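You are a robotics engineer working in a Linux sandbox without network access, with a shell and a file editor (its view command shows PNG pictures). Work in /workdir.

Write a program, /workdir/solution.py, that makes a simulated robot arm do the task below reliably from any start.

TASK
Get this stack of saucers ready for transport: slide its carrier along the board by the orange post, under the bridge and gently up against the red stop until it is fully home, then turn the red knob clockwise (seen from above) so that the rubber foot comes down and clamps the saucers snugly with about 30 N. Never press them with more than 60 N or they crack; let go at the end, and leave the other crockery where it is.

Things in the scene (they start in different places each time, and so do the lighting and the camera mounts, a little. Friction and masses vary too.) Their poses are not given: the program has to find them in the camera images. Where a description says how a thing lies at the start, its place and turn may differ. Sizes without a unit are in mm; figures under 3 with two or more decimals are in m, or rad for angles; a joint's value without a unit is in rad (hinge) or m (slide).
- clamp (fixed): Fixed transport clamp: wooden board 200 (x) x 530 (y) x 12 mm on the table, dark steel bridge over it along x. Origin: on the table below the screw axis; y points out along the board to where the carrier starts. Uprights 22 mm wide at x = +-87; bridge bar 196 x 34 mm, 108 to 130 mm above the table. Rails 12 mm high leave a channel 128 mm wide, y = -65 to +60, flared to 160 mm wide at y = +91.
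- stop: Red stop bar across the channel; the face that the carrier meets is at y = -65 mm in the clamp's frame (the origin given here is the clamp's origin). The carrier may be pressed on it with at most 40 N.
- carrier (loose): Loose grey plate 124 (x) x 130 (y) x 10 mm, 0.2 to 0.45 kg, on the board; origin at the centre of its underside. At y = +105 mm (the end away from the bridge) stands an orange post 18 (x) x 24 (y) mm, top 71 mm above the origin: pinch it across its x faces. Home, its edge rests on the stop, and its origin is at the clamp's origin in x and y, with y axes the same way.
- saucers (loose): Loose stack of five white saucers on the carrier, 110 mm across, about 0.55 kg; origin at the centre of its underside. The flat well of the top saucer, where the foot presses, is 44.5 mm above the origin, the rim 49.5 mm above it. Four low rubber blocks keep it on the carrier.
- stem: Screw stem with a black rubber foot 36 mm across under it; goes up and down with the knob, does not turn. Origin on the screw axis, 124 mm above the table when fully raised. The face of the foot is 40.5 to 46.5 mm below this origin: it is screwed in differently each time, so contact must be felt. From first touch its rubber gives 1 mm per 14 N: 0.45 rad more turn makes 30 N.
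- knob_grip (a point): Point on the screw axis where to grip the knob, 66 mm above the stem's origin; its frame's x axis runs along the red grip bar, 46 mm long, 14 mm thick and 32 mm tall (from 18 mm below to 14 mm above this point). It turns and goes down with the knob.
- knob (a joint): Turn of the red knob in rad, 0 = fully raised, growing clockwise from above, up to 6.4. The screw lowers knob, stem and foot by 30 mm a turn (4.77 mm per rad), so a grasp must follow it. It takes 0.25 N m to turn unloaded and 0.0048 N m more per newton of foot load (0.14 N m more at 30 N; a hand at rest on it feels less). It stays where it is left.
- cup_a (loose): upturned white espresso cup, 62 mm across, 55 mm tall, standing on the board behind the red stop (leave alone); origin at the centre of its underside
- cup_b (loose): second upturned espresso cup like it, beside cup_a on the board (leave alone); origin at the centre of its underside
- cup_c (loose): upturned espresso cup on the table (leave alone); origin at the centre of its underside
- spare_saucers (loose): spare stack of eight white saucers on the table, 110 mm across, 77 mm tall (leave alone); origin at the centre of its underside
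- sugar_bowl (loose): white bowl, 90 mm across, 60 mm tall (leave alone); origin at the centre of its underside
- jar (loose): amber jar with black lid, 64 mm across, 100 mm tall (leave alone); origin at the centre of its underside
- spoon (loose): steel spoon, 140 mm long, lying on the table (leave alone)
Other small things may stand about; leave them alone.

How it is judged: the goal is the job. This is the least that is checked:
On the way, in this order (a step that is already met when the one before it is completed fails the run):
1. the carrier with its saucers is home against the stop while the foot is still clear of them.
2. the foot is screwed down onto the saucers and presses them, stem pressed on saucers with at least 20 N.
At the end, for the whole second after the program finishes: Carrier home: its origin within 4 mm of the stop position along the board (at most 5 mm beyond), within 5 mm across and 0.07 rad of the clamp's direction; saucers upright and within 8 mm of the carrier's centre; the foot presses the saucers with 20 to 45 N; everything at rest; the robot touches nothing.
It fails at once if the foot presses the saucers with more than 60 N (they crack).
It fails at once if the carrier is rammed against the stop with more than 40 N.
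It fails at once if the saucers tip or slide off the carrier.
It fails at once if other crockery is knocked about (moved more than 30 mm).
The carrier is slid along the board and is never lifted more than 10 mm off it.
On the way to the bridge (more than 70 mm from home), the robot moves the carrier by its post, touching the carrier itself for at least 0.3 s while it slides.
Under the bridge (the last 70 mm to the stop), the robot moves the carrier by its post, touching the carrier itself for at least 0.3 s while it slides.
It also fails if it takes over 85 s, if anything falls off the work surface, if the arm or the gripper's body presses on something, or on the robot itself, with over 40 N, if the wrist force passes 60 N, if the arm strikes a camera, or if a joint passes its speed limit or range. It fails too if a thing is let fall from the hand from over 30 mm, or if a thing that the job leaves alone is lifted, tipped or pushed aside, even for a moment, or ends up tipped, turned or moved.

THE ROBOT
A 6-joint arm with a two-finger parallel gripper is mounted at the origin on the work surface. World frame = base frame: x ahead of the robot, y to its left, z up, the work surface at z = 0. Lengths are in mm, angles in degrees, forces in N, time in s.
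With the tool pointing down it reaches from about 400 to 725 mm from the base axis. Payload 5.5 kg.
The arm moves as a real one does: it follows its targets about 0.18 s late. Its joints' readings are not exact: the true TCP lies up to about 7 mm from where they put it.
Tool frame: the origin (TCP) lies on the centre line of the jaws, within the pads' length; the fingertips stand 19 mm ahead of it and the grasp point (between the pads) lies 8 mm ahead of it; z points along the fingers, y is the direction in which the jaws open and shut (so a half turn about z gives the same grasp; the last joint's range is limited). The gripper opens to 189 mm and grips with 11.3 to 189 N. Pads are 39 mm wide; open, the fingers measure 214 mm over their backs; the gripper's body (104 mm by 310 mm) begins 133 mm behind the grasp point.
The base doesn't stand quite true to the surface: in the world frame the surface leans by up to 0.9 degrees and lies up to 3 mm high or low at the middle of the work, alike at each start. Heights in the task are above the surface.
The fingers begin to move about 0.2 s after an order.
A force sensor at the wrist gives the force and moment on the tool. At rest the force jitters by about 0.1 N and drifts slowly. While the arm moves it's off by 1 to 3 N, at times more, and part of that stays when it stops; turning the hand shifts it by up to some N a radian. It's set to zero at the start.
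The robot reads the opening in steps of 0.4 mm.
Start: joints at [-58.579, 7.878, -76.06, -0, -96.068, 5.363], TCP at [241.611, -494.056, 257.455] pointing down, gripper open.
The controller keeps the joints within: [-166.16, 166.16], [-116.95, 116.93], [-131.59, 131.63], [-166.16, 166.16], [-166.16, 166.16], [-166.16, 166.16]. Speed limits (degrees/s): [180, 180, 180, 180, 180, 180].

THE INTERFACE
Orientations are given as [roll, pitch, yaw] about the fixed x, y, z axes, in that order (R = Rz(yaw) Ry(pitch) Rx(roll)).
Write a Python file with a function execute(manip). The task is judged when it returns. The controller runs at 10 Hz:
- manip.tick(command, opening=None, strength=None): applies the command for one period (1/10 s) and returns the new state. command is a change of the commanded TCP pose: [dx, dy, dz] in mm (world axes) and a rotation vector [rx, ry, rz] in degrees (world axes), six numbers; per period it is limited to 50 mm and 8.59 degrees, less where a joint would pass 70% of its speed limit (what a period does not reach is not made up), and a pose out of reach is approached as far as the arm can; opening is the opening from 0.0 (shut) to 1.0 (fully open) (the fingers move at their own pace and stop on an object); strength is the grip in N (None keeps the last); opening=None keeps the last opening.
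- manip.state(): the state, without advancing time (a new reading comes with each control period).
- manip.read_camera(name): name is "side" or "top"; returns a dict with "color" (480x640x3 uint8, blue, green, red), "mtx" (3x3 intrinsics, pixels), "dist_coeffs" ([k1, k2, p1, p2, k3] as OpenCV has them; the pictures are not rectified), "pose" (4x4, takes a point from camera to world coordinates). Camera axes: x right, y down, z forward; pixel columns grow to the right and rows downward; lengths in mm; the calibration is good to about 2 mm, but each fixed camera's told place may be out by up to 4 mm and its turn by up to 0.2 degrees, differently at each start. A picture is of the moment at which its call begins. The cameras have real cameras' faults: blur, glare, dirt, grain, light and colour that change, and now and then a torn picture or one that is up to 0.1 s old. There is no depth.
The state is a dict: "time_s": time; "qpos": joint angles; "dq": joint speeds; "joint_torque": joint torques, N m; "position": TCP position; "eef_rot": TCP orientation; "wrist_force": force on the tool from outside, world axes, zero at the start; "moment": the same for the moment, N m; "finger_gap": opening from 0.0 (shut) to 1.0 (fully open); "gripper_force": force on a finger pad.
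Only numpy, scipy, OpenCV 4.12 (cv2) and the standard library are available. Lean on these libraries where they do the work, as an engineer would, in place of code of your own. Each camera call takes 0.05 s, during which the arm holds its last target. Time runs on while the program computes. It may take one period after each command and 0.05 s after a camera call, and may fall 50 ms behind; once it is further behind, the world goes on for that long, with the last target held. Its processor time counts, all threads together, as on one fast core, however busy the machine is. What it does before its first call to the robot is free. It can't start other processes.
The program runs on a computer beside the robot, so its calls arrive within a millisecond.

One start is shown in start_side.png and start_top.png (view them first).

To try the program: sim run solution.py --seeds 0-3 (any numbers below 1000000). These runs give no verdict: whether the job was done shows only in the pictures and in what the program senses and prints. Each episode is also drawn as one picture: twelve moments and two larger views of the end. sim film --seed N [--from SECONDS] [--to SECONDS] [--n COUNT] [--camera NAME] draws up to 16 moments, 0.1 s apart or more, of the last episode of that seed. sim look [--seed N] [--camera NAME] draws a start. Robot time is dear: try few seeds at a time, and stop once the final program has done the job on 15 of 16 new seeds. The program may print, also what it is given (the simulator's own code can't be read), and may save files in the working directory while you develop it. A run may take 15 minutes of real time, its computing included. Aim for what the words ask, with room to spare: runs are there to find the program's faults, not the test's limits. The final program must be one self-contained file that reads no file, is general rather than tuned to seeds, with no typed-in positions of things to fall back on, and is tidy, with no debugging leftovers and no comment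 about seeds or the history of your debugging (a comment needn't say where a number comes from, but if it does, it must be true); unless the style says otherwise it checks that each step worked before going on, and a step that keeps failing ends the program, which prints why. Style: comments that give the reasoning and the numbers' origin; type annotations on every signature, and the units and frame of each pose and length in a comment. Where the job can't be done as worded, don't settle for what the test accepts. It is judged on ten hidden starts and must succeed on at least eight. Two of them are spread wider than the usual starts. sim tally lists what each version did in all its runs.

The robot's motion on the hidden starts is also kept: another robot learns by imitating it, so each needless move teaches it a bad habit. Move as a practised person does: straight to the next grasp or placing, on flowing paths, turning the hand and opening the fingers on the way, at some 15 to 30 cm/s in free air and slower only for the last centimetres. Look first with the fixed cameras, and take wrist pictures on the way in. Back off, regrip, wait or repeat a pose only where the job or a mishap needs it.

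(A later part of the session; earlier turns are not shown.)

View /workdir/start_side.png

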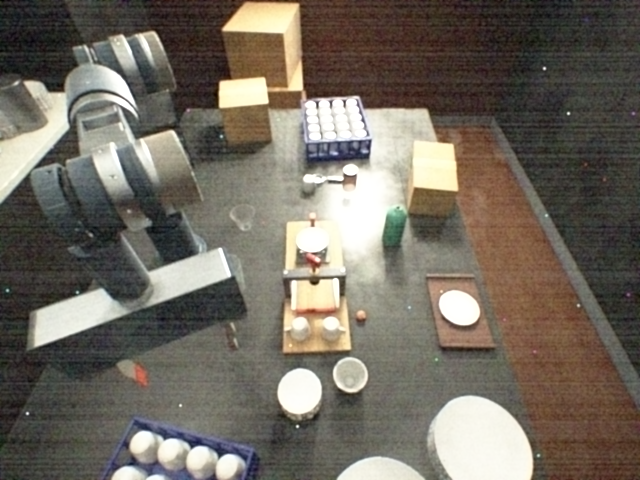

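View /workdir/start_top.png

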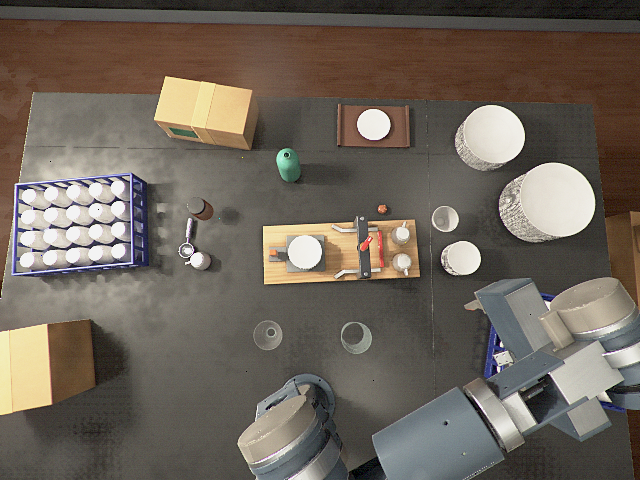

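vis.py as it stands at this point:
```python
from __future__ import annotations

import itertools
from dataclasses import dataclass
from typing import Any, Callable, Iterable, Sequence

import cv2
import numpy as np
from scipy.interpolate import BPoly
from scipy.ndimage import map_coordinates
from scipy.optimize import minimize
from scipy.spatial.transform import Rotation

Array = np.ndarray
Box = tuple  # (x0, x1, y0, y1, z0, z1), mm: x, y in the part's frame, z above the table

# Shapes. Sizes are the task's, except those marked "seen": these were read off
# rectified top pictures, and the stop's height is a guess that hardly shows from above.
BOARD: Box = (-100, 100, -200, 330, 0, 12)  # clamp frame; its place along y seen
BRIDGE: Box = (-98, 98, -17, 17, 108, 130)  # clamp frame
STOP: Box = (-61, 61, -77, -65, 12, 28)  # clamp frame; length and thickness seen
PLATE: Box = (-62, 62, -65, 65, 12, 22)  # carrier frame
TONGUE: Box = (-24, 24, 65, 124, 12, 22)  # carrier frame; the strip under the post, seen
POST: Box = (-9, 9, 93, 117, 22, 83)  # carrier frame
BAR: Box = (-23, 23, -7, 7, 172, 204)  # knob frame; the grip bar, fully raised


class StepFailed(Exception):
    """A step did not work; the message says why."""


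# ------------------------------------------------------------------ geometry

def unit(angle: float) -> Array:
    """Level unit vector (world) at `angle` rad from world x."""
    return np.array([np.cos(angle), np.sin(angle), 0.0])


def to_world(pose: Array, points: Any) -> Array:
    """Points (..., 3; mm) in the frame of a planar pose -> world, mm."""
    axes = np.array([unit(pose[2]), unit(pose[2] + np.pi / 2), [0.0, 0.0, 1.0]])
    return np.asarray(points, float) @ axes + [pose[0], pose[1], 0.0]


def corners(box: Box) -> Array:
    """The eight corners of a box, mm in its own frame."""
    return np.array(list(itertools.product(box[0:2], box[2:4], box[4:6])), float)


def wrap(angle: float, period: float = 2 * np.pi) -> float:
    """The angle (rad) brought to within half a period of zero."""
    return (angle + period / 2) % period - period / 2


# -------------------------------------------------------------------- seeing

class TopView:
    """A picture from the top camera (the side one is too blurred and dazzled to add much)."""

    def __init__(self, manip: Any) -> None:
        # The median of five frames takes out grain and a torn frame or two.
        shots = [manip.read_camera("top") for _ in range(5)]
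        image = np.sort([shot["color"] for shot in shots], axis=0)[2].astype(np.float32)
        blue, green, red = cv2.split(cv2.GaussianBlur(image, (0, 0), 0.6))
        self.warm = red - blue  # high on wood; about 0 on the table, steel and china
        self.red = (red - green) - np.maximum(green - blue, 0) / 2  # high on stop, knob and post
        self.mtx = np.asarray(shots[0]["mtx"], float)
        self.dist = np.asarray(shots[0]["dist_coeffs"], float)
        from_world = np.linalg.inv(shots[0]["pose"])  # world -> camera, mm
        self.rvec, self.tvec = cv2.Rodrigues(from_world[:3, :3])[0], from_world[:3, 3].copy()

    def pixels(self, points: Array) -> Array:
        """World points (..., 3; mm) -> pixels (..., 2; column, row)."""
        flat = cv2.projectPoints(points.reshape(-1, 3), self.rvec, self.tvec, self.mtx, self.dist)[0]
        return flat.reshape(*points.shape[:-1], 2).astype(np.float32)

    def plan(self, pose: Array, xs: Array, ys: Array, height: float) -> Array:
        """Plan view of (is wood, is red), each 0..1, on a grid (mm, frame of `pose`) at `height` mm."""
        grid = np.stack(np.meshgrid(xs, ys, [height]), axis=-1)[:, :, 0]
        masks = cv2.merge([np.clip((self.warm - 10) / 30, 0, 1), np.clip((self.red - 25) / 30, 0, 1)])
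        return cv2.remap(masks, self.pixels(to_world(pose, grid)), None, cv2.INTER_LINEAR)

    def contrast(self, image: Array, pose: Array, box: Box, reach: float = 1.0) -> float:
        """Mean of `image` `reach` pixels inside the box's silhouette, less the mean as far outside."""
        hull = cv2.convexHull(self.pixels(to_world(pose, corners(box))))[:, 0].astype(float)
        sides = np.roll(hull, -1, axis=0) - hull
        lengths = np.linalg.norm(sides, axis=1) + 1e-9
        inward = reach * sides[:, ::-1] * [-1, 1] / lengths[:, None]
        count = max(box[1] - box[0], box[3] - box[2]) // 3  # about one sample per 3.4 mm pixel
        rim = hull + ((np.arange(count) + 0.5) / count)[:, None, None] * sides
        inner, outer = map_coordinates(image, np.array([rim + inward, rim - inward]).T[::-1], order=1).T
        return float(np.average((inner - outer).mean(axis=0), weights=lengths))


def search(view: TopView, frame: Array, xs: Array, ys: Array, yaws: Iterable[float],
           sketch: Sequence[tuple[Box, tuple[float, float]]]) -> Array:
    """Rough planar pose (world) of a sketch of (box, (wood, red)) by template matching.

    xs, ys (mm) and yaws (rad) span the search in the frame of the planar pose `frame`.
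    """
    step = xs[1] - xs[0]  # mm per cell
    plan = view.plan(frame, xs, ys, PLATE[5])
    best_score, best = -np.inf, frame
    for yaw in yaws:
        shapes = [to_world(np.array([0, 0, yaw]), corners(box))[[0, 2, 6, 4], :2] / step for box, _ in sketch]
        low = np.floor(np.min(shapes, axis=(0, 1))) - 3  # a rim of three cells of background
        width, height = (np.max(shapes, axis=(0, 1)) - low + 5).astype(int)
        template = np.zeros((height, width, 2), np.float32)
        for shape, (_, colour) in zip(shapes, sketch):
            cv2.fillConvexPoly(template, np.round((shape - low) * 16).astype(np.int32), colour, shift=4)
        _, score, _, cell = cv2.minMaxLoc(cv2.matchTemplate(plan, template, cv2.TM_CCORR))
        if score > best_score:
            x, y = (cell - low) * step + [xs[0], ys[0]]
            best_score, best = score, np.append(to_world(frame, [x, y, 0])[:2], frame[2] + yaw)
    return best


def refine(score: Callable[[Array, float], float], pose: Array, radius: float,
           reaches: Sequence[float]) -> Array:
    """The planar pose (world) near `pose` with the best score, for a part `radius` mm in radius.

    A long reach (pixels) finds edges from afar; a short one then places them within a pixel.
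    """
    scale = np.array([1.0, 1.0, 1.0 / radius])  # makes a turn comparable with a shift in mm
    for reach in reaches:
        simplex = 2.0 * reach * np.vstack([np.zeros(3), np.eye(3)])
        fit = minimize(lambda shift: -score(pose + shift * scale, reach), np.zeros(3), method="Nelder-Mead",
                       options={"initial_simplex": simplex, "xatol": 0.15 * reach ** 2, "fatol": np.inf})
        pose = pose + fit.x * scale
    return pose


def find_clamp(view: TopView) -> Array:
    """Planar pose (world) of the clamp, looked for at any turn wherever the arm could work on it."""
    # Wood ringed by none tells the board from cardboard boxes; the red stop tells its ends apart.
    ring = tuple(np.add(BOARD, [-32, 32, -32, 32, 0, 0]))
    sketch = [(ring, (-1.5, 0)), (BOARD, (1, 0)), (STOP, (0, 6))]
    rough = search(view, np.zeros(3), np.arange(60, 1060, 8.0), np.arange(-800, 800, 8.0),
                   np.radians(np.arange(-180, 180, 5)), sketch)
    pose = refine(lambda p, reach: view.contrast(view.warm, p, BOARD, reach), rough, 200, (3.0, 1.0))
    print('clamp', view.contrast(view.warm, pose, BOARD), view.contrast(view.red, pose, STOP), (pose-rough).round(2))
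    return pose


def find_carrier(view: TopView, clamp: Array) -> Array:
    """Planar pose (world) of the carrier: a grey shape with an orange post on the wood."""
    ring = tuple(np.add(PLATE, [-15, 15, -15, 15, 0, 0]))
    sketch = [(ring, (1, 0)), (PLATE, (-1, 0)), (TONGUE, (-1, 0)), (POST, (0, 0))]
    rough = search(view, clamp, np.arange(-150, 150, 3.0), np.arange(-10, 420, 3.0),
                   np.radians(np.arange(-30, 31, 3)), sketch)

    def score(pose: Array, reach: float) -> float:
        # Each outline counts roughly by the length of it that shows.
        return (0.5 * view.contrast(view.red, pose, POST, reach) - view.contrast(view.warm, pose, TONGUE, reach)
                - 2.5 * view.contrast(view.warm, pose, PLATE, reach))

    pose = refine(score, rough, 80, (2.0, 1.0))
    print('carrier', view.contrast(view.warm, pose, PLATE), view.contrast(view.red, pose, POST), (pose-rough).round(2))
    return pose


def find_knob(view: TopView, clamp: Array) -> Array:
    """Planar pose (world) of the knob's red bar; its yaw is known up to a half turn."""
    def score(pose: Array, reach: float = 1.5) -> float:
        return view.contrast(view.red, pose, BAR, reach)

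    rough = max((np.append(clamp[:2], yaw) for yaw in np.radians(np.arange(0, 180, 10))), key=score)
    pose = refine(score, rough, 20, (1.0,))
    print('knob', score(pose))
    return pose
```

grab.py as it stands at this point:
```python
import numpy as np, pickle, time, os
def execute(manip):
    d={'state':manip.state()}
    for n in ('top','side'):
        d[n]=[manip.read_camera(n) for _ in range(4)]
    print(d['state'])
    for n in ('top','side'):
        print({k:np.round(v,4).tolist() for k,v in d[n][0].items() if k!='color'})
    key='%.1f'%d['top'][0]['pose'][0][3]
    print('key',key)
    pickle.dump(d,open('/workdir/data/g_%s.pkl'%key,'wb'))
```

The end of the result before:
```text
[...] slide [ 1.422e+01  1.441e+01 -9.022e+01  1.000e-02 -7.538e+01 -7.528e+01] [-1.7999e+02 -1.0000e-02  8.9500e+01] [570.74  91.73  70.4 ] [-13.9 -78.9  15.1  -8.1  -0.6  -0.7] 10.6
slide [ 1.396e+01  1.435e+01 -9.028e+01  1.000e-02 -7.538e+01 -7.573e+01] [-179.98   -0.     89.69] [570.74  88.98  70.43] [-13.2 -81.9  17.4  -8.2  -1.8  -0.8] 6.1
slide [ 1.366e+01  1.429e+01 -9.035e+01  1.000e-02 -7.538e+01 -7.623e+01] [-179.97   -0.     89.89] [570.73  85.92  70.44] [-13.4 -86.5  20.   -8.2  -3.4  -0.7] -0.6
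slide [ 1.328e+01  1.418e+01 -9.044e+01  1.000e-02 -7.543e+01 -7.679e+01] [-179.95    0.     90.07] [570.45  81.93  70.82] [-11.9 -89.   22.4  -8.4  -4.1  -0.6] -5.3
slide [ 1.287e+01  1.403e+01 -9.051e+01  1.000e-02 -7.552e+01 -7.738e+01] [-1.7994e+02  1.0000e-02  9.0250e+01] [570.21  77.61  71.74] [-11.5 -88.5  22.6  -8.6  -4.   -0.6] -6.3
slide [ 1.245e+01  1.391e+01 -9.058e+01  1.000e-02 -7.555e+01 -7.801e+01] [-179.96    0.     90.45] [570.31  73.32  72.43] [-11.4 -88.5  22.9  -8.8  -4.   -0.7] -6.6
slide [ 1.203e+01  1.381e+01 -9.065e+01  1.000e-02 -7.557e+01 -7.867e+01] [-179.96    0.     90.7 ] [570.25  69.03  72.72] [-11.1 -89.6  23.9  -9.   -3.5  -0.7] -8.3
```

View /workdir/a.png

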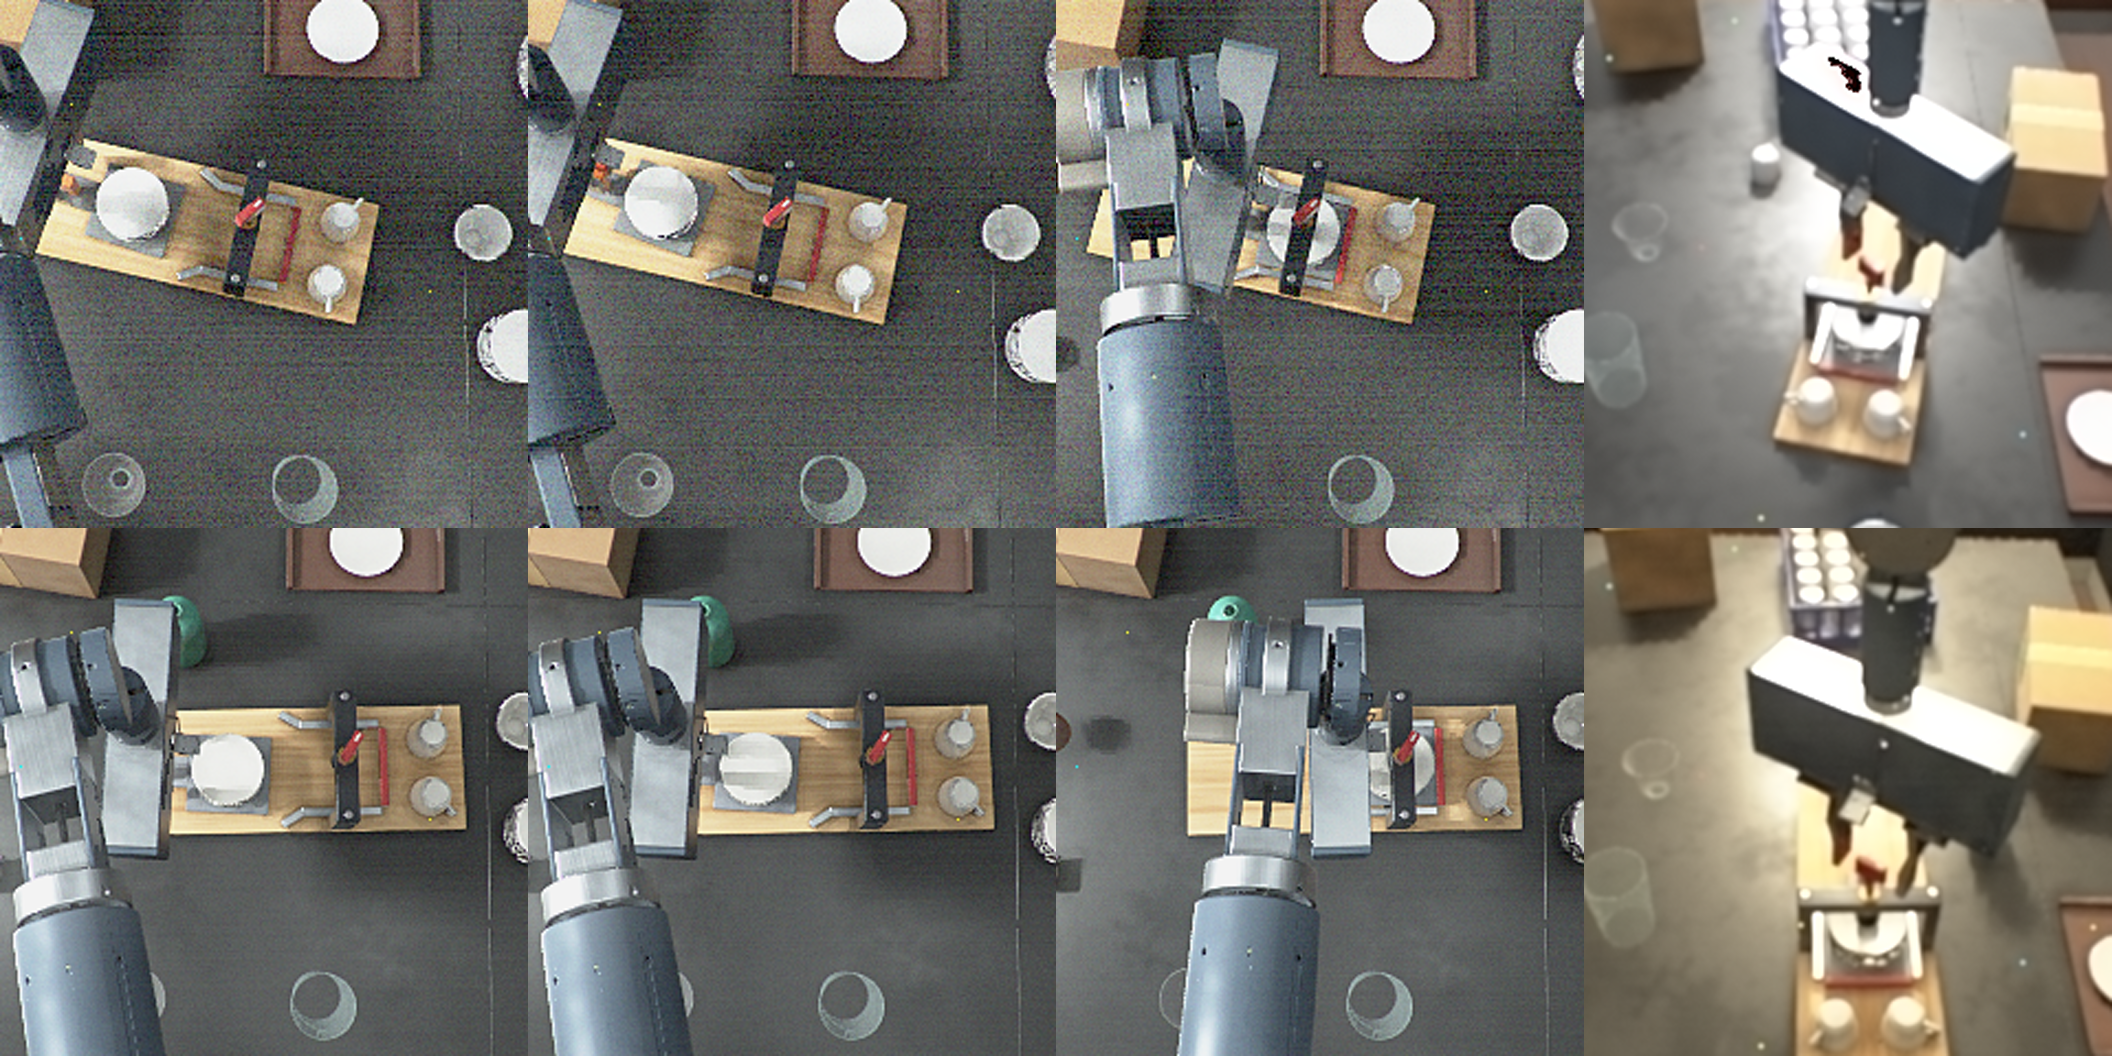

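```bash
cd /workdir; cat > an.py <<'E'
import pickle,sys,numpy as np
np.set_printoptions(precision=3,suppress=True,linewidth=200)
for f in sys.argv[1:]:
    L,P=pickle.load(open(f,'rb'));c=P['poses'][0]
    T=[l for l in L if l['tag']=='turn'][3:]
    y=np.unwrap(np.radians([l['eef_rot'][2] for l in T]));p=np.array([l['position'] for l in T]);F=np.array([l['f'] for l in T]);M=np.array([l['m'] for l in T])
    z=p[:,0]+1j*p[:,1]-c[0]-1j*c[1];fz=F[:,0]+1j*F[:,1];r=np.exp(1j*y)
    A=np.c_[r*0+1,r,-fz];s=np.linalg.lstsq(A,z,rcond=None)[0];print(f,'axis',s[0]*np.exp(-1j*c[2]),'e,C',s[1:],'res',np.abs(A@s-z).std())
    th=y[0]-y;ft=fz/r
    for name,X in(('none',[]),('ft',[ft.real,ft.imag]),('fty',[ft.imag]),('all',[ft.real,ft.imag,fz.real,fz.imag])):
        b=[]
        for t0 in np.arange(1,th[-1]-.05,.01):
            A=np.array([th*0+1,np.maximum(0,th-t0),*[x/1000 for x in X]]).T;k=np.linalg.lstsq(A,M[:,2],rcond=None)[0];b.append(((A@k-M[:,2]).std(),t0,k))
        b=min(b,key=lambda x:x[0]);print(name,'res %.4f knee %.2f end %.2f'%(b[0],b[1],th[-1]),b[2])
    print(M[:,2]+(np.conj(s[1])*ft).imag/1000)
E
python3 an.py data/l_*.pkl
```

```text
data/l_581.pkl axis (-2.7971522269968534+4.278988811382394j) e,C [-2.257-0.52j   0.034-0.008j] res 0.01917097439422245
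none res 0.0246 knee 2.06 end 2.40 [0.278 0.455]
ft res 0.0100 knee 2.03 end 2.40 [0.252 0.435 0.998 4.56 ]
fty res 0.0101 knee 2.03 end 2.40 [0.246 0.44  4.939]
all res 0.0040 knee 2.08 end 2.40 [ 0.255  0.462 -1.182  1.394  2.939  2.437]
[0.228 0.231 0.239 0.229 0.23  0.23  0.223 0.238 0.239 0.234 0.238 0.242 0.243 0.251 0.249 0.244 0.254 0.253 0.262 0.26  0.268 0.273 0.278 0.274 0.279 0.278 0.278 0.284 0.278 0.279 0.28  0.277 0.269
 0.271 0.263 0.269 0.274 0.269 0.278 0.275 0.272 0.269 0.277 0.276 0.261 0.27  0.275 0.275 0.273 0.28  0.272 0.272 0.27  0.295 0.31  0.33  0.343 0.366 0.387 0.407 0.415]
data/l_610.pkl axis (-8.323150138315116-0.5890177251594604j) e,C [4.935-0.788j 0.059+0.009j] res 0.021773286375581034
none res 0.0205 knee 2.12 end 2.43 [0.273 0.432]
ft res 0.0091 knee 2.01 end 2.43 [ 0.2    0.339 -5.391 -6.649]
fty res 0.0161 knee 2.08 end 2.43 [ 0.212  0.4   -5.403]
all res 0.0060 knee 2.10 end 2.43 [  0.282   0.283  -0.455 -12.711   9.126  12.193]
[0.221 0.233 0.234 0.232 0.232 0.236 0.238 0.24  0.237 0.235 0.23  0.234 0.231 0.228 0.235 0.23  0.243 0.236 0.231 0.221 0.224 0.219 0.213 0.215 0.223 0.216 0.217 0.209 0.203 0.219 0.204 0.201 0.201
 0.214 0.2   0.191 0.198 0.192 0.197 0.188 0.194 0.191 0.188 0.195 0.203 0.211 0.213 0.216 0.22  0.219 0.222 0.233 0.221 0.239 0.242 0.263 0.277 0.293 0.307 0.329 0.345 0.362]
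```

```bash
cd /workdir; cat > build.py <<'EOF'
import re
v=open('vis.py').read()
head='''"""Slide the saucer carrier home by its post, then screw the clamp's foot down to 30 N.

The top camera places the parts well against one another, but camera and arm may disagree
by about a centimetre. So the camera leads the hand to each grasp, and the wrist sensor
finds the rails, the stop, the screw axis and the foot's first touch.

Lengths are in mm, angles in rad, forces in N and torques in N m. A "planar pose" is
[x, y, yaw] (mm, mm, rad) in the world frame. The hand points down throughout; its yaw is
that of the tool's x axis, so the jaws shut at right angles to the yaw.
"""
'''
v=v.replace('from scipy.interpolate import BPoly','from scipy.interpolate import BSpline').replace('from scipy.spatial.transform import Rotation\n','').replace('from dataclasses import dataclass\n','')
v=re.sub(r'BRIDGE: .*\n','',v)
v=v.replace('''

class StepFailed''','''POST_Y = 105.0  # mm, the post's centre in the carrier frame

TICK = 0.1  # s, the control period
FULL_GAP = 189.0  # mm between the pads, fully open
JAW_ROOM = 40.0  # mm of opening beyond a part's width: twice the 10 mm error on each side
SPEED = 280.0  # mm/s in free air
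TURN_RATE = 1.3  # rad/s of the hand in free air; the controller allows 1.5
CRUISE_Z = 260.0  # mm, world, TCP: the fingertips pass 37 mm above the knob
POST_Z = 74.0  # mm, world, TCP: the pads hold the post's top 28 mm
POST_GRASP_Y = POST_Y + 3.0  # mm, carrier frame: a little back, to keep the hand's body off the knob
KNOB_Z = 196.0  # mm, world, TCP: the grasp point is at mid height of the raised bar

STOP_FORCE = 10.0  # N: well above the sliding friction (3 N measured), a quarter of the limit
CLAMP_FORCE = 30.0  # N
LEAD = 4.77  # mm/rad of the screw; likewise 4.77 N mm of torque per N along it
FOOT_RATE = 14.0 * LEAD  # N/rad once the foot touches: the rubber gives 1 mm per 14 N
# The foot is at most 83.5 mm above the table and the well 66.5 mm; 0.45 rad more makes 30 N.
LONGEST_TURN = (83.5 - 66.5) / LEAD + CLAMP_FORCE / FOOT_RATE  # rad
WRIST_RANGE = np.radians(164.0)  # rad each way for the last joint, 2 degrees inside its limit
TRIES = 3


class StepFailed''',1).replace('fully raised\n\nPOST_Y','fully raised\nPOST_Y')
v=v.replace('''    def __init__(self, manip: Any) -> None:
        # The median of five frames takes out grain and a torn frame or two.
        shots = [manip.read_camera("top") for _ in range(5)]
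        image = np.sort([shot["color"] for shot in shots], axis=0)[2].astype(np.float32)
''','''    def __init__(self, manip: Any) -> None:
        # The median of three frames takes out some grain and a torn frame.
        shots = [manip.read_camera("top") for _ in range(3)]
        image = np.median([shot["color"] for shot in shots], axis=0).astype(np.float32)
''')
v=re.sub(r"    print\('clamp'.*\n",'''    if min(view.contrast(view.warm, pose, BOARD), view.contrast(view.red, pose, STOP)) < MIN_CONTRAST:
        raise StepFailed("no wooden board with a red stop in the top picture")
''',v)
v=re.sub(r"    print\('carrier'.*\n",'''    if -view.contrast(view.warm, pose, PLATE) < MIN_CONTRAST:
        raise StepFailed("no carrier on the board in the top picture")
''',v)
v=re.sub(r"    print\('knob'.*\n",'''    if score(pose) < MIN_CONTRAST:
        raise StepFailed("no red knob above the bridge in the top picture")
''',v)
v=v.replace("carrier frame\n\nTICK","carrier frame\nMIN_CONTRAST = 10.0  # grey levels across an outline; true outlines measured over twice that\n\nTICK")
v=v.replace(", (POST, (0, 0))]","]")
body='''

def survey(manip: Any) -> tuple[Array, Array, Array]:
    """Planar poses (world) of clamp, carrier and knob from a fresh picture."""
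    view = TopView(manip)
    clamp = find_clamp(view)
    return clamp, find_carrier(view, clamp), find_knob(view, clamp)


def sideways_shift(view: TopView, carrier: Array) -> float:
    """How far (mm, along its own x) the carrier now is from planar pose `carrier`; 0 if hidden."""
    shifts = np.arange(-16.0, 16.1, 0.5)
    scores = [-view.contrast(view.warm, carrier + shift * unit(carrier[2]), PLATE) for shift in shifts]
    best = int(np.argmax(scores))
    # Only the plate's sides, half of its outline, make this peak, and the hand may hide some of them.
    return float(shifts[best]) if scores[best] - max(scores[0], scores[-1]) > MIN_CONTRAST / 3 else 0.0


# -------------------------------------------------------------------- moving

def ease(fraction: float) -> float:
    """Smooth step from 0 to 1 as `fraction` goes from 0 to 1, flat beyond."""
    return float(1 - np.cos(np.pi * np.clip(fraction, 0, 1))) / 2


class Arm:
    """The robot, driven by absolute targets: TCP position (mm, world) and yaw (rad, world)."""

    def __init__(self, manip: Any) -> None:
        self.manip = manip
        self.state = manip.state()
        self.target = self.position
        self.yaw = float(np.radians(self.state["eef_rot"][2]))  # commanded, not wrapped
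        self.tare()

    @property
    def position(self) -> Array:
        """Measured TCP position, mm, world."""
        return np.array(self.state["position"], float)

    @property
    def measured_yaw(self) -> float:
        """Measured yaw, rad, world, on the same turn as the commanded one."""
        return self.yaw + wrap(np.radians(self.state["eef_rot"][2]) - self.yaw)

    @property
    def force(self) -> Array:
        """Force on the tool since the last tare, N, world axes."""
        return self.state["wrist_force"] - self.force_zero

    @property
    def gap(self) -> float:
        """Distance between the pads, mm."""
        return self.state["finger_gap"] * FULL_GAP

    def tare(self) -> None:
        """Take the present reading as zero; every move leaves the sensor a little off."""
        self.force_zero = np.array(self.state["wrist_force"], float)

    def wrist_angle(self, position: Array, yaw: float) -> float:
        """Last joint's angle (rad) for a TCP position (mm, world) and yaw: yaw = joint 1 - joint 6."""
        swing = wrap(np.arctan2(position[1], position[0]) - np.arctan2(self.position[1], self.position[0]))
        return np.radians(self.state["qpos"][5]) + swing - (yaw - self.measured_yaw)

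    def step(self, shift: Any = (0.0, 0.0, 0.0), turn: float = 0.0,
             gap: float | None = None, grip: float | None = None) -> None:
        """One period: shift the target (mm, world), turn it (rad), set the jaws (mm) and grip (N)."""
        opening = None if gap is None else gap / FULL_GAP
        self.state = self.manip.tick([*shift, 0.0, 0.0, np.degrees(turn)], opening, grip)
        self.target = self.target + shift
        self.yaw += turn

    def fly(self, points: Sequence[Array], yaw: float, gap: float | None = None) -> None:
        """Sweep past `points` (mm, world) to the last one, turning to `yaw` and opening to `gap` mm."""
        # A quadratic B-spline rounds the corners and never leaves the points' convex hull.
        degree = min(2, len(points))
        knots = np.pad(np.linspace(0, 1, len(points) + 2 - degree), degree, mode="edge")
        path = BSpline(knots, np.array([self.target, *points]), degree)(np.linspace(0, 1, 400))
        pieces = np.linalg.norm(np.diff(path, axis=0), axis=1)
        done = np.cumsum(pieces) - pieces / 2
        # Speed up briskly (600 mm/s^2) and brake gently (220 mm/s^2), so the lagging arm comes in straight.
        speeds = np.minimum(SPEED, np.sqrt(2 * np.minimum(600 * done, 220 * (pieces.sum() - done))))
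        times = np.append(0, np.cumsum(pieces / np.maximum(speeds, 1.0)))
        turning = 0.75  # share of the time in which the hand turns: done before the jaws are round anything
        start_yaw = self.yaw
        ticks = int(max(times[-1], np.pi / 2 * abs(yaw - start_yaw) / TURN_RATE / turning) / TICK) + 1
        bump = np.linalg.norm(self.force) + 15.0  # N: five times the sensor's error in motion
        for share in np.arange(1, ticks + 1) / ticks:
            point = np.array([np.interp(share * times[-1], times, axis) for axis in path.T])
            self.step(point - self.target, start_yaw + (yaw - start_yaw) * ease(share / turning) - self.yaw, gap)
            if np.linalg.norm(self.force) > bump:
                self.step(self.position - self.target)
                raise StepFailed("the hand ran into something")

    def settle(self) -> None:
        """Let the arm catch up with its target."""
        for _ in range(10):
            if np.linalg.norm(self.position - self.target) < 3.0:  # mm
                return
            self.step()
        raise StepFailed("the arm cannot reach the grasp")

    def close(self, grip: float) -> None:
        """Shut the jaws with `grip` N until they press on something."""
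        self.step(gap=0.0, grip=grip)
        self.step()
        self.tare()  # the fingers start 0.2 s late: the hand is now still and touches nothing
        for _ in range(10):
            self.step()
            if self.state["gripper_force"] > grip / 2:
                return
        raise StepFailed("the jaws found nothing to hold")

    def release(self, gap: float) -> None:
        """Open to `gap` mm, returning once the pads are well clear."""
        for _ in range(10):
            self.step(gap=gap)
            if self.gap > gap - 0.7 * JAW_ROOM:
                return
        raise StepFailed("the jaws did not open")

    def withdraw(self, gap: float) -> None:
        """After a failed grasp: open to `gap` mm and rise straight to cruising height."""
        self.release(gap)
        self.fly([at_height(self.target, CRUISE_Z)], self.yaw)


def at_height(point: Array, z: float) -> Array:
    """The point (mm, world) moved to height `z` mm."""
    return np.array([point[0], point[1], z])


def detour(start: Array, goal: Array) -> Array:
    """Mid point (mm, world) that bends a long flight round the base; a chord would leave the reach."""
    ends = np.array([start[:2], goal[:2]])
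    bearings = np.arctan2(ends[:, 1], ends[:, 0])
    radius = np.linalg.norm(ends, axis=1).mean() / np.cos(np.ptp(bearings) / 4)
    return at_height(radius * unit(bearings.mean()), CRUISE_Z)


def attempt(name: str, action: Callable[[], Any], recover: Callable[[], None] | None = None) -> Any:
    """The result of `action`, tried up to TRIES times with `recover` in between."""
    for tries_left in reversed(range(TRIES)):
        try:
            return action()
        except StepFailed as failure:
            if not tries_left:
                raise StepFailed(f"{name} failed {TRIES} times: {failure}") from failure
            print(f"{name}: {failure}; trying again")
            if recover:
                recover()


# --------------------------------------------------------------- the carrier

def grasp_post(arm: Arm, carrier: Array) -> None:
    """Pinch the post of the carrier (planar pose, world) across its x faces."""
    width = POST[1] - POST[0]
    goal = to_world(carrier, [0, POST_GRASP_Y, POST_Z])
    # Of the equal grasps take the one that winds the wrist back, ready for the knob.
    yaws = carrier[2] + np.pi * (np.arange(-3, 3) + 0.5)
    yaw = min(yaws, key=lambda yaw: abs(arm.wrist_angle(goal, yaw) + np.radians(50)))
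    arm.fly([detour(arm.target, goal), at_height(goal, CRUISE_Z), goal], yaw, width + JAW_ROOM)
    arm.settle()
    arm.close(30.0)  # N: on 24 mm faces it steers with 0.7 N m, twice what friction resists with
    arm.step()  # the jaws draw the carrier onto their centre line
    if abs(arm.gap - width) > 3.0:
        raise StepFailed(f"the jaws shut to {arm.gap:.0f} mm, not on the {width} mm post")


def slide_home(arm: Arm, clamp: Array, home: Array) -> None:
    """Slide the held carrier against the stop, expected with the TCP at `home` (mm, world)."""
    across, out = unit(clamp[2]), unit(clamp[2] + np.pi / 2)
    length, offset = (arm.target - home) @ out, (home - arm.target) @ across  # mm
    skew = wrap(clamp[2] + np.pi / 2 - arm.yaw, np.pi)
    # The shoulder sticks for a moment as it reverses after the descent, which would press
    # the carrier into the board; a target 1.5 mm higher offsets that.
    relief, aligned, speed = 1.5, 0.0, 0.0
    for _ in range(120):
        to_go, push = (arm.target - home) @ out, arm.force @ out
        short = (arm.position - home) @ out
        # Up to 110 mm/s, braking to a creep 2 mm before the stop; the creep fades as the push
        # builds, as the arm runs on for two periods at some 5 to 10 N/mm.
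        creep = np.clip(0.7 * (STOP_FORCE + 3.0 - push), 1.0, 7.0)  # mm/s
        speed = min(speed + 25.0, 110.0, max(3.0 * (to_go - 2.0), creep))
        # Line up within 40 mm, before the plate's nose is through the flare.
        progress = ease((length - to_go + speed * TICK) / 40.0) - aligned
        aligned += progress
        # Give way to the rails, and follow the board resting on it with 1 N (gains: mm per N and period).
        give = 0.05 * (arm.force @ across) * across + [0, 0, 0.03 * (arm.force[2] - 1.0) + relief]
        relief = 0.0
        arm.step(-speed * TICK * out + progress * offset * across + give, progress * skew)

        stalled = short - (arm.position - home) @ out < 0.25  # mm in this period
        if stalled and arm.force @ out > STOP_FORCE and abs(short) < 4.0:
            return
        if arm.force @ out > 2.5 * STOP_FORCE:
            arm.step(((arm.position - arm.target) @ out) * out)
            raise StepFailed(f"the carrier stuck {short:.0f} mm before the stop")
        if short < -8.0 or abs(arm.target[2] - POST_Z) > 8.0:  # mm; 10 mm up would count as lifting
            break
    raise StepFailed("the stop was not felt where the camera saw it")


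def back_off(arm: Arm, clamp: Array) -> None:
    """Draw a stuck carrier 20 mm back along the clamp (planar pose, world)."""
    for _ in range(8):
        arm.step(2.5 * unit(clamp[2] + np.pi / 2) + 0.03 * arm.force)


# ------------------------------------------------------------------ the knob

def choose_knob_grasp(arm: Arm, axis: Array, bar_yaw: float) -> tuple[float, float]:
    """Hand yaw (rad) and width held (mm) with which the knob at `axis` (mm, world) turns in one go.

    The wrist has 328 degrees and the turn takes up to 230, which leaves a window of 98 to start
    in. Grasps across the bar's flats and across its ends alternate every 90 degrees, so one
    always falls in it: the one wound furthest back.
    """
    usable = [quarter for quarter in range(-8, 9)
              if arm.wrist_angle(axis, bar_yaw + quarter * np.pi / 2) > np.radians(3) - WRIST_RANGE]
    quarter = max(usable)
    return bar_yaw + quarter * np.pi / 2, 2 * (BAR[1] if quarter % 2 else BAR[3])


def grasp_knob(arm: Arm, axis: Array, yaw: float, width: float) -> None:
    """Take the knob's bar, `width` mm between the pads, near `axis` (mm, world) at `yaw` rad."""
    arm.fly([at_height(arm.target, CRUISE_Z + 10), at_height(axis, CRUISE_Z + 10),
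             at_height(axis, KNOB_Z + 5), at_height(axis, KNOB_Z)], yaw, width + JAW_ROOM)
    arm.settle()
    # The knob cannot come to the jaws, so shut them softly and bring the hand to it: while
    # only one pad touches, the hand is off centre by half of the gap that is left.
    arm.close(12.0)
    jaws = unit(yaw + np.pi / 2)
    for _ in range(20):
        slack = arm.gap - width
        if abs(slack) < 1.2:  # mm: three steps of the gap's reading
            return
        if not 0 < slack < 0.8 * JAW_ROOM:
            break
        centre = arm.position + slack / 2 * np.clip(arm.force @ jaws / 10.0, -1, 1) * jaws
        arm.step(((centre - arm.target) @ jaws) * jaws + 0.03 * arm.force)
    raise StepFailed(f"the jaws shut to {arm.gap:.0f} mm, not on the knob's {width} mm")


def eccentricity(yaws: Array, positions: Array, forces: Array) -> complex:
    """Offset of the TCP from the screw axis (mm; along the hand's yaw + i across it).

    Fitted to the circle on which the knob has led the hand: measured yaws (rad), positions
    (mm, world) and forces (N, world).
    """
    relaxed = (positions + 0.045 * forces) @ [1, 1j, 0]  # hand and grip flex 0.045 mm/N (measured)
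    heading = np.exp(1j * yaws) - np.exp(1j * yaws).mean()
    # The 0.01 holds the answer near zero until the arc is about 0.15 rad long.
    return np.vdot(heading, relaxed - relaxed.mean()) / (np.vdot(heading, heading).real + 0.01)


def foot_load(yaws: Array, forces: Array, torques: Array, offset: complex) -> float:
    """Force of the foot on the saucers (N), from the turn so far; `offset` is the eccentricity.

    The torque is level until the foot touches and then climbs: fit that knee.
    """
    recent = yaws < yaws[-1] + 1.5  # rad: the climb and twice as much level before it
    turned, heading = yaws[-1] - yaws[recent], np.exp(1j * yaws[recent])  # `turned` ends at 0
    side = forces[recent] @ [1, 1j, 0]
    # Torque about the screw's axis, not the hand's; pressing down on the knob helps to turn it too.
    torque = torques[recent] + ((np.conj(offset * heading) * side).imag + LEAD * forces[recent, 2]) / 1000
    slope = FOOT_RATE * LEAD / 1000  # N m/rad
    # Unknowns: the level, the slope's error, and two levers by which side forces leak in when
    # screw and hand are not quite parallel. Each is held to its likely size (N m, N m/rad, m, m)
    # against 0.007 N m of noise.
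    prior = np.diag(0.007 / np.array([1.0, 0.04, 0.003, 0.003]))
    fits = []
    for past_knee in np.arange(0.0, min(0.9, -turned[0] - 0.3), 0.01):
        climb = np.maximum(turned + past_knee, 0)
        design = np.vstack([np.column_stack([np.ones_like(climb), climb, side.real, side.imag]), prior])
        terms, misfit, *_ = np.linalg.lstsq(design, np.append(torque - slope * climb, np.zeros(4)), rcond=None)
        # The turn past the knee and the rise in torque each give the load; take their mean.
        fits.append((misfit[0], FOOT_RATE * past_knee * (1 + terms[1] / slope / 2)))
    return min(fits)[1] if fits else 0.0


def tighten(arm: Arm) -> float:
    """Turn the held knob clockwise until the foot presses with CLAMP_FORCE; returns the load, N."""
    start_yaw, turn, offset = arm.yaw, 0.04, 0j
    samples = []
    while True:
        # Go round the screw axis and down the thread, giving way to what force is left.
        # A 40 N grip locks even the bar's 14 mm ends against 0.56 N m; 30 N takes 0.39.
        orbit = offset * (np.exp(1j * (arm.yaw - turn)) - np.exp(1j * arm.yaw))
        arm.step([orbit.real, orbit.imag, -LEAD * turn] + [0.04, 0.04, 0.02] * arm.force, -turn, grip=40.0)
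        samples.append((arm.measured_yaw, arm.position, arm.force, arm.state["moment"][2]))
        yaws, positions, forces, torques = map(np.array, zip(*samples))
        offset = eccentricity(yaws, positions, forces)
        # The first three periods only take up the grip and the knob's friction.
        load = foot_load(yaws[3:], forces[3:], torques[3:], offset) if len(samples) > 3 else 0.0
        # The hand lags, so the turn already commanded will add to the load.
        final_load = load + FOOT_RATE * (arm.measured_yaw - arm.yaw)
        if final_load > CLAMP_FORCE - 0.5:
            return final_load
        if torques[-1] > 0.6 or np.linalg.norm(arm.force) > 45.0:  # 60 N on the foot would take 0.54 N m
            raise StepFailed("the knob is jammed")
        if start_yaw - arm.yaw > LONGEST_TURN + 0.3 or arm.wrist_angle(arm.position, arm.yaw) > WRIST_RANGE:
            raise StepFailed(f"the foot presses with only {load:.0f} N after the whole turn")
        # At 0.08 rad a period the knee shows with half of the 0.45 rad left. Then slow down, but
        # keep moving: the torque tells the load only while the knob turns.
        turn = np.clip(0.4 * (CLAMP_FORCE - final_load) / FOOT_RATE, 0.02, 0.08)


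# ------------------------------------------------------------------- the job

def bring_carrier_home(arm: Arm, clamp: Array, carrier: Array) -> Array:
    """Slide the carrier home and let go; returns the screw axis (mm, world) as the arm finds it."""
    lookout = arm.target  # mm, world: from here the arm hides nothing

    def look_again() -> None:
        nonlocal carrier
        arm.withdraw(2 * POST[1] + JAW_ROOM)
        arm.fly([detour(arm.target, lookout), lookout], arm.yaw)
        carrier = find_carrier(TopView(arm.manip), clamp)

    attempt("grasping the post", lambda: grasp_post(arm, carrier), look_again)
    # The jaws have drawn the carrier aside by as much as arm and camera disagree across the
    # board; the channel leaves only 2 mm a side, so aim off by that much.
    shift = sideways_shift(TopView(arm.manip), carrier)
    home = to_world(clamp, [-shift, POST_GRASP_Y, POST_Z])
    try:
        attempt("sliding the carrier", lambda: slide_home(arm, clamp, home), lambda: back_off(arm, clamp))
        return arm.position - POST_GRASP_Y * unit(clamp[2] + np.pi / 2)
    finally:
        arm.release(2 * POST[1] + JAW_ROOM)


def clamp_saucers(arm: Arm, axis: Array, bar_yaw: float) -> float:
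    """Screw down the knob at `axis` (mm, world; bar at `bar_yaw` rad) and let go; returns the load, N."""
    yaw, width = choose_knob_grasp(arm, axis, bar_yaw)
    attempt("grasping the knob", lambda: grasp_knob(arm, axis, yaw, width),
            lambda: arm.withdraw(width + JAW_ROOM))
    try:
        return tighten(arm)  # never tried twice: a second go could crack the saucers
    finally:
        arm.release(width + JAW_ROOM)
        arm.fly([arm.target + [0, 0, 50.0]], arm.yaw)  # mm: the fingertips end above the bar


def execute(manip: Any) -> None:
    """Do the job, or print why it could not be done."""
    arm = Arm(manip)
    try:
        clamp, carrier, knob = attempt("looking", lambda: survey(manip))
        axis = bring_carrier_home(arm, clamp, carrier)
        load = clamp_saucers(arm, axis, knob[2])
        print(f"Done: the carrier is home and the saucers are clamped with about {load:.0f} N.")
    except StepFailed as failure:
        print(f"Stopped: {failure}.")
'''
open('solution.py','w').write(head+v+body)
EOF
python3 build.py
cat > dbg_tail.py <<'E'

import pickle,sys as _s
_ex=execute
class _M:
    def __init__(s,m): s.m=m;s.L=[];s.P={};s.shots=[];s.arm=None
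    def state(s): return s.m.state()
    def read_camera(s,n):
        r=s.m.read_camera(n);s.shots.append(r);return r
    def tick(s,c,o=None,g=None):
        st=s.m.tick(c,o,g);a=s.arm
        s.L.append(dict(st,cp=a.target+c[:3],cy=a.yaw+np.radians(c[5]),tag=s.tag,f=st['wrist_force']-a.force_zero,m=st['moment'],load=s.P.get('foot_load',0)));return st
def execute(manip):
    m=_M(manip);m.tag='';G=globals();saved=[]
    def hook(o,n,tag=None):
        f=G[n] if o is None else getattr(o,n);saved.append((o,n,f))
        def w(*a,**k):
            old=m.tag
            if tag: m.tag=tag;m.arm=a[0]
            try: r=f(*a,**k);m.P[n]=r;return r
            finally: m.tag=old
        G.__setitem__(n,w) if o is None else setattr(o,n,w)
    for n,t in dict(survey=None,sideways_shift=None,foot_load=None,eccentricity=None,choose_knob_grasp=None,grasp_post='post',slide_home='slide',grasp_knob='centre',tighten='turn').items(): hook(None,n,t)
    for n in('fly','close','release','settle'): hook(Arm,n,n)
    try: _ex(m)
    finally:
        for o,n,f in saved: G.__setitem__(n,f) if o is None else setattr(o,n,f)
        key='%.2f'%m.shots[0]['pose'][0][3];print('key',key)
        pickle.dump({'top':m.shots[:3],'held':m.shots[3:]},open('/workdir/data/g_%s.pkl'%key,'wb'))
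        m.P['poses']=m.P.get('survey');pickle.dump((m.L,m.P),open('/workdir/data/r_%s.pkl'%key,'wb'))
E
cat > sm.py <<'E'
import pickle,sys,re,numpy as np,cv2
txt=open('out.txt').read();ims=[]
for seed,key in re.findall(r'seed (\d+): .*?key (\S+)',txt,re.S):
    L,P=pickle.load(open(f'data/r_{key}.pkl','rb'));c=P['poses'][0]
    R=np.array([[np.cos(c[2]),np.sin(c[2]),0],[-np.sin(c[2]),np.cos(c[2]),0],[0,0,1]])
    g=lambda t,k:np.array([l[k] for l in L if l['tag']==t])
    try:
        f=g('slide','f')@R.T;p=(g('slide','position')-[*c[:2],0])@R.T;rel=g('release','f')@R.T
        s=f"{seed} {key} c {c[:2].round()} {np.degrees(c[2]):.0f} sh {P['sideways_shift']} home {p[-1].round(1)} dz {p[:,2].max()-p[0,2]:.1f} Fx {abs(f[:,0]).max():.0f} Fy {f[:-6,1].max():.0f} Fz {f[:,2].min():.0f}..{f[:,2].max():.0f} stop {rel[:3,1].max():.0f}"
        i=[k for k,l in enumerate(L) if l['tag']=='turn'];T=L[i[0]:i[-1]+3]
        y=np.unwrap(np.radians([l['eef_rot'][2] for l in T]));F=np.array([l['f'] for l in T]);M=np.array([l['m'][2] for l in T]);e=P['eccentricity'];sd=F@[1,1j,0]
        tq=M+((np.conj(e*np.exp(1j*y))*sd).imag+4.77*F[:,2])/1000;th=y[0]-y;b=[];w=(th>th[-1]-1.6)
        for t0 in np.arange(th[-1]-.9,th[-1]-.05,.01):
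            A=np.vstack([np.c_[th*0+1,np.maximum(0,th-t0),sd.real,sd.imag][w],np.diag([0,0,2.3,2.3])]);t=np.r_[tq[w],0,0,0,0];k=np.linalg.lstsq(A,t,rcond=None)[0];b.append(((A@k-t).std(),th[-1]-t0,k))
        r,d,k=min(b,key=lambda x:x[0])
        s+=f" | w {P['choose_knob_grasp'][1]} n {len(g('centre','f'))} Fc {np.linalg.norm(g('close','f'),axis=1).max():.0f} e {e:.1f} F {abs(sd).max():.0f}/{abs(sd[-10:]).max():.0f} turn {th[-1]:.2f} q6 {T[0]['qpos'][5]:.0f} base {k[0]:.2f} slope {k[1]:.2f} res {r:.3f} Nang {d*66.8:.0f} Ntq {k[1]*d/.00477:.0f}"
        print(s)
        im=np.full((260,480,3),255,np.uint8)
        for v in(.2,.3,.4):cv2.line(im,(0,int(260-v*500)),(480,int(260-v*500)),(220,220,220))
        for v,col in((M,(170,170,170)),(tq,(0,0,255)),(abs(sd)/200,(255,0,0)),(np.array([l['load'] for l in T])/200,(0,150,0))): cv2.polylines(im,[np.c_[th*115,259-v*500].astype(np.int32)],False,col,1,cv2.LINE_AA)
        cv2.putText(im,seed,(5,20),0,.6,(0,0,0));ims.append(im)
    except Exception as ex: print(seed,key,'ERR',repr(ex))
while len(ims)%4: ims.append(ims[0]*0)
cv2.imwrite('t.png',np.vstack([np.hstack(ims[i:i+4]) for i in range(0,len(ims),4)]))
E
cat > go.sh <<'E'
cat solution.py dbg_tail.py > dbg.py; sim run dbg.py --seeds $1 > out.txt; grep -v -e printed: -e key -e drawn out.txt | sed 's/(forces.*limit)//'; python3 sm.py
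E
bash go.sh 0-3
```

View /workdir/t.png

```text
seed 0: ran (18.14 s, 0.24 s of it while the program computed)
  peaks : {'wrist_N': 24.36, 'joint_speed': 0.47}
    Done: the carrier is home and the saucers are clamped with about 30 N.
seed 1: ran (17.43 s, 0.23 s of it while the program computed)
  peaks : {'wrist_N': 28.51, 'joint_speed': 0.48}
    Done: the carrier is home and the saucers are clamped with about 31 N.
seed 2: ran (17.43 s, 0.23 s of it while the program computed)
  peaks : {'wrist_N': 23.64, 'joint_speed': 0.4}
    Done: the carrier is home and the saucers are clamped with about 31 N.
seed 3: ran (17.04 s, 0.24 s of it while the program computed)
  peaks : {'wrist_N': 24.79, 'joint_speed': 0.27}
    Done: the carrier is home and the saucers are clamped with about 30 N.
4 run
0 350.74 c [438. -66.] -14 sh 3.5 home [ -4.6 107.9  74.9] dz 1.9 Fx 5 Fy 7 Fz -6..18 stop 24 | w 14 n 0 Fc 14 e -0.8-0.2j F 11/9 turn 3.19 q6 -145 base 0.27 slope 0.35 res 0.005 Nang 28 Ntq 31
1 335.57 c [438.  18.] 13 sh 0.5 home [ -0.9 108.6  75.2] dz 1.7 Fx 6 Fy 8 Fz -7..15 stop 27 | w 14 n 0 Fc 27 e 2.1-0.2j F 23/7 turn 2.49 q6 -160 base 0.26 slope 0.38 res 0.006 Nang 27 Ntq 32
2 345.22 c [610. -63.] -12 sh 4.5 home [ -6.8 109.9  75.2] dz 2.7 Fx 6 Fy 8 Fz -6..25 stop 15 | w 14 n 0 Fc 22 e -1.1-0.2j F 15/10 turn 2.68 q6 -137 base 0.26 slope 0.37 res 0.006 Nang 29 Ntq 33
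3 358.48 c [ 581. -179.] 2 sh 2.5 home [ -1.9 108.9  74.8] dz 1.8 Fx 3 Fy 8 Fz -7..19 stop 21 | w 46 n 0 Fc 23 e -2.6-0.6j F 20/7 turn 2.55 q6 -71 base 0.25 slope 0.32 res 0.004 Nang 29 Ntq 30
```

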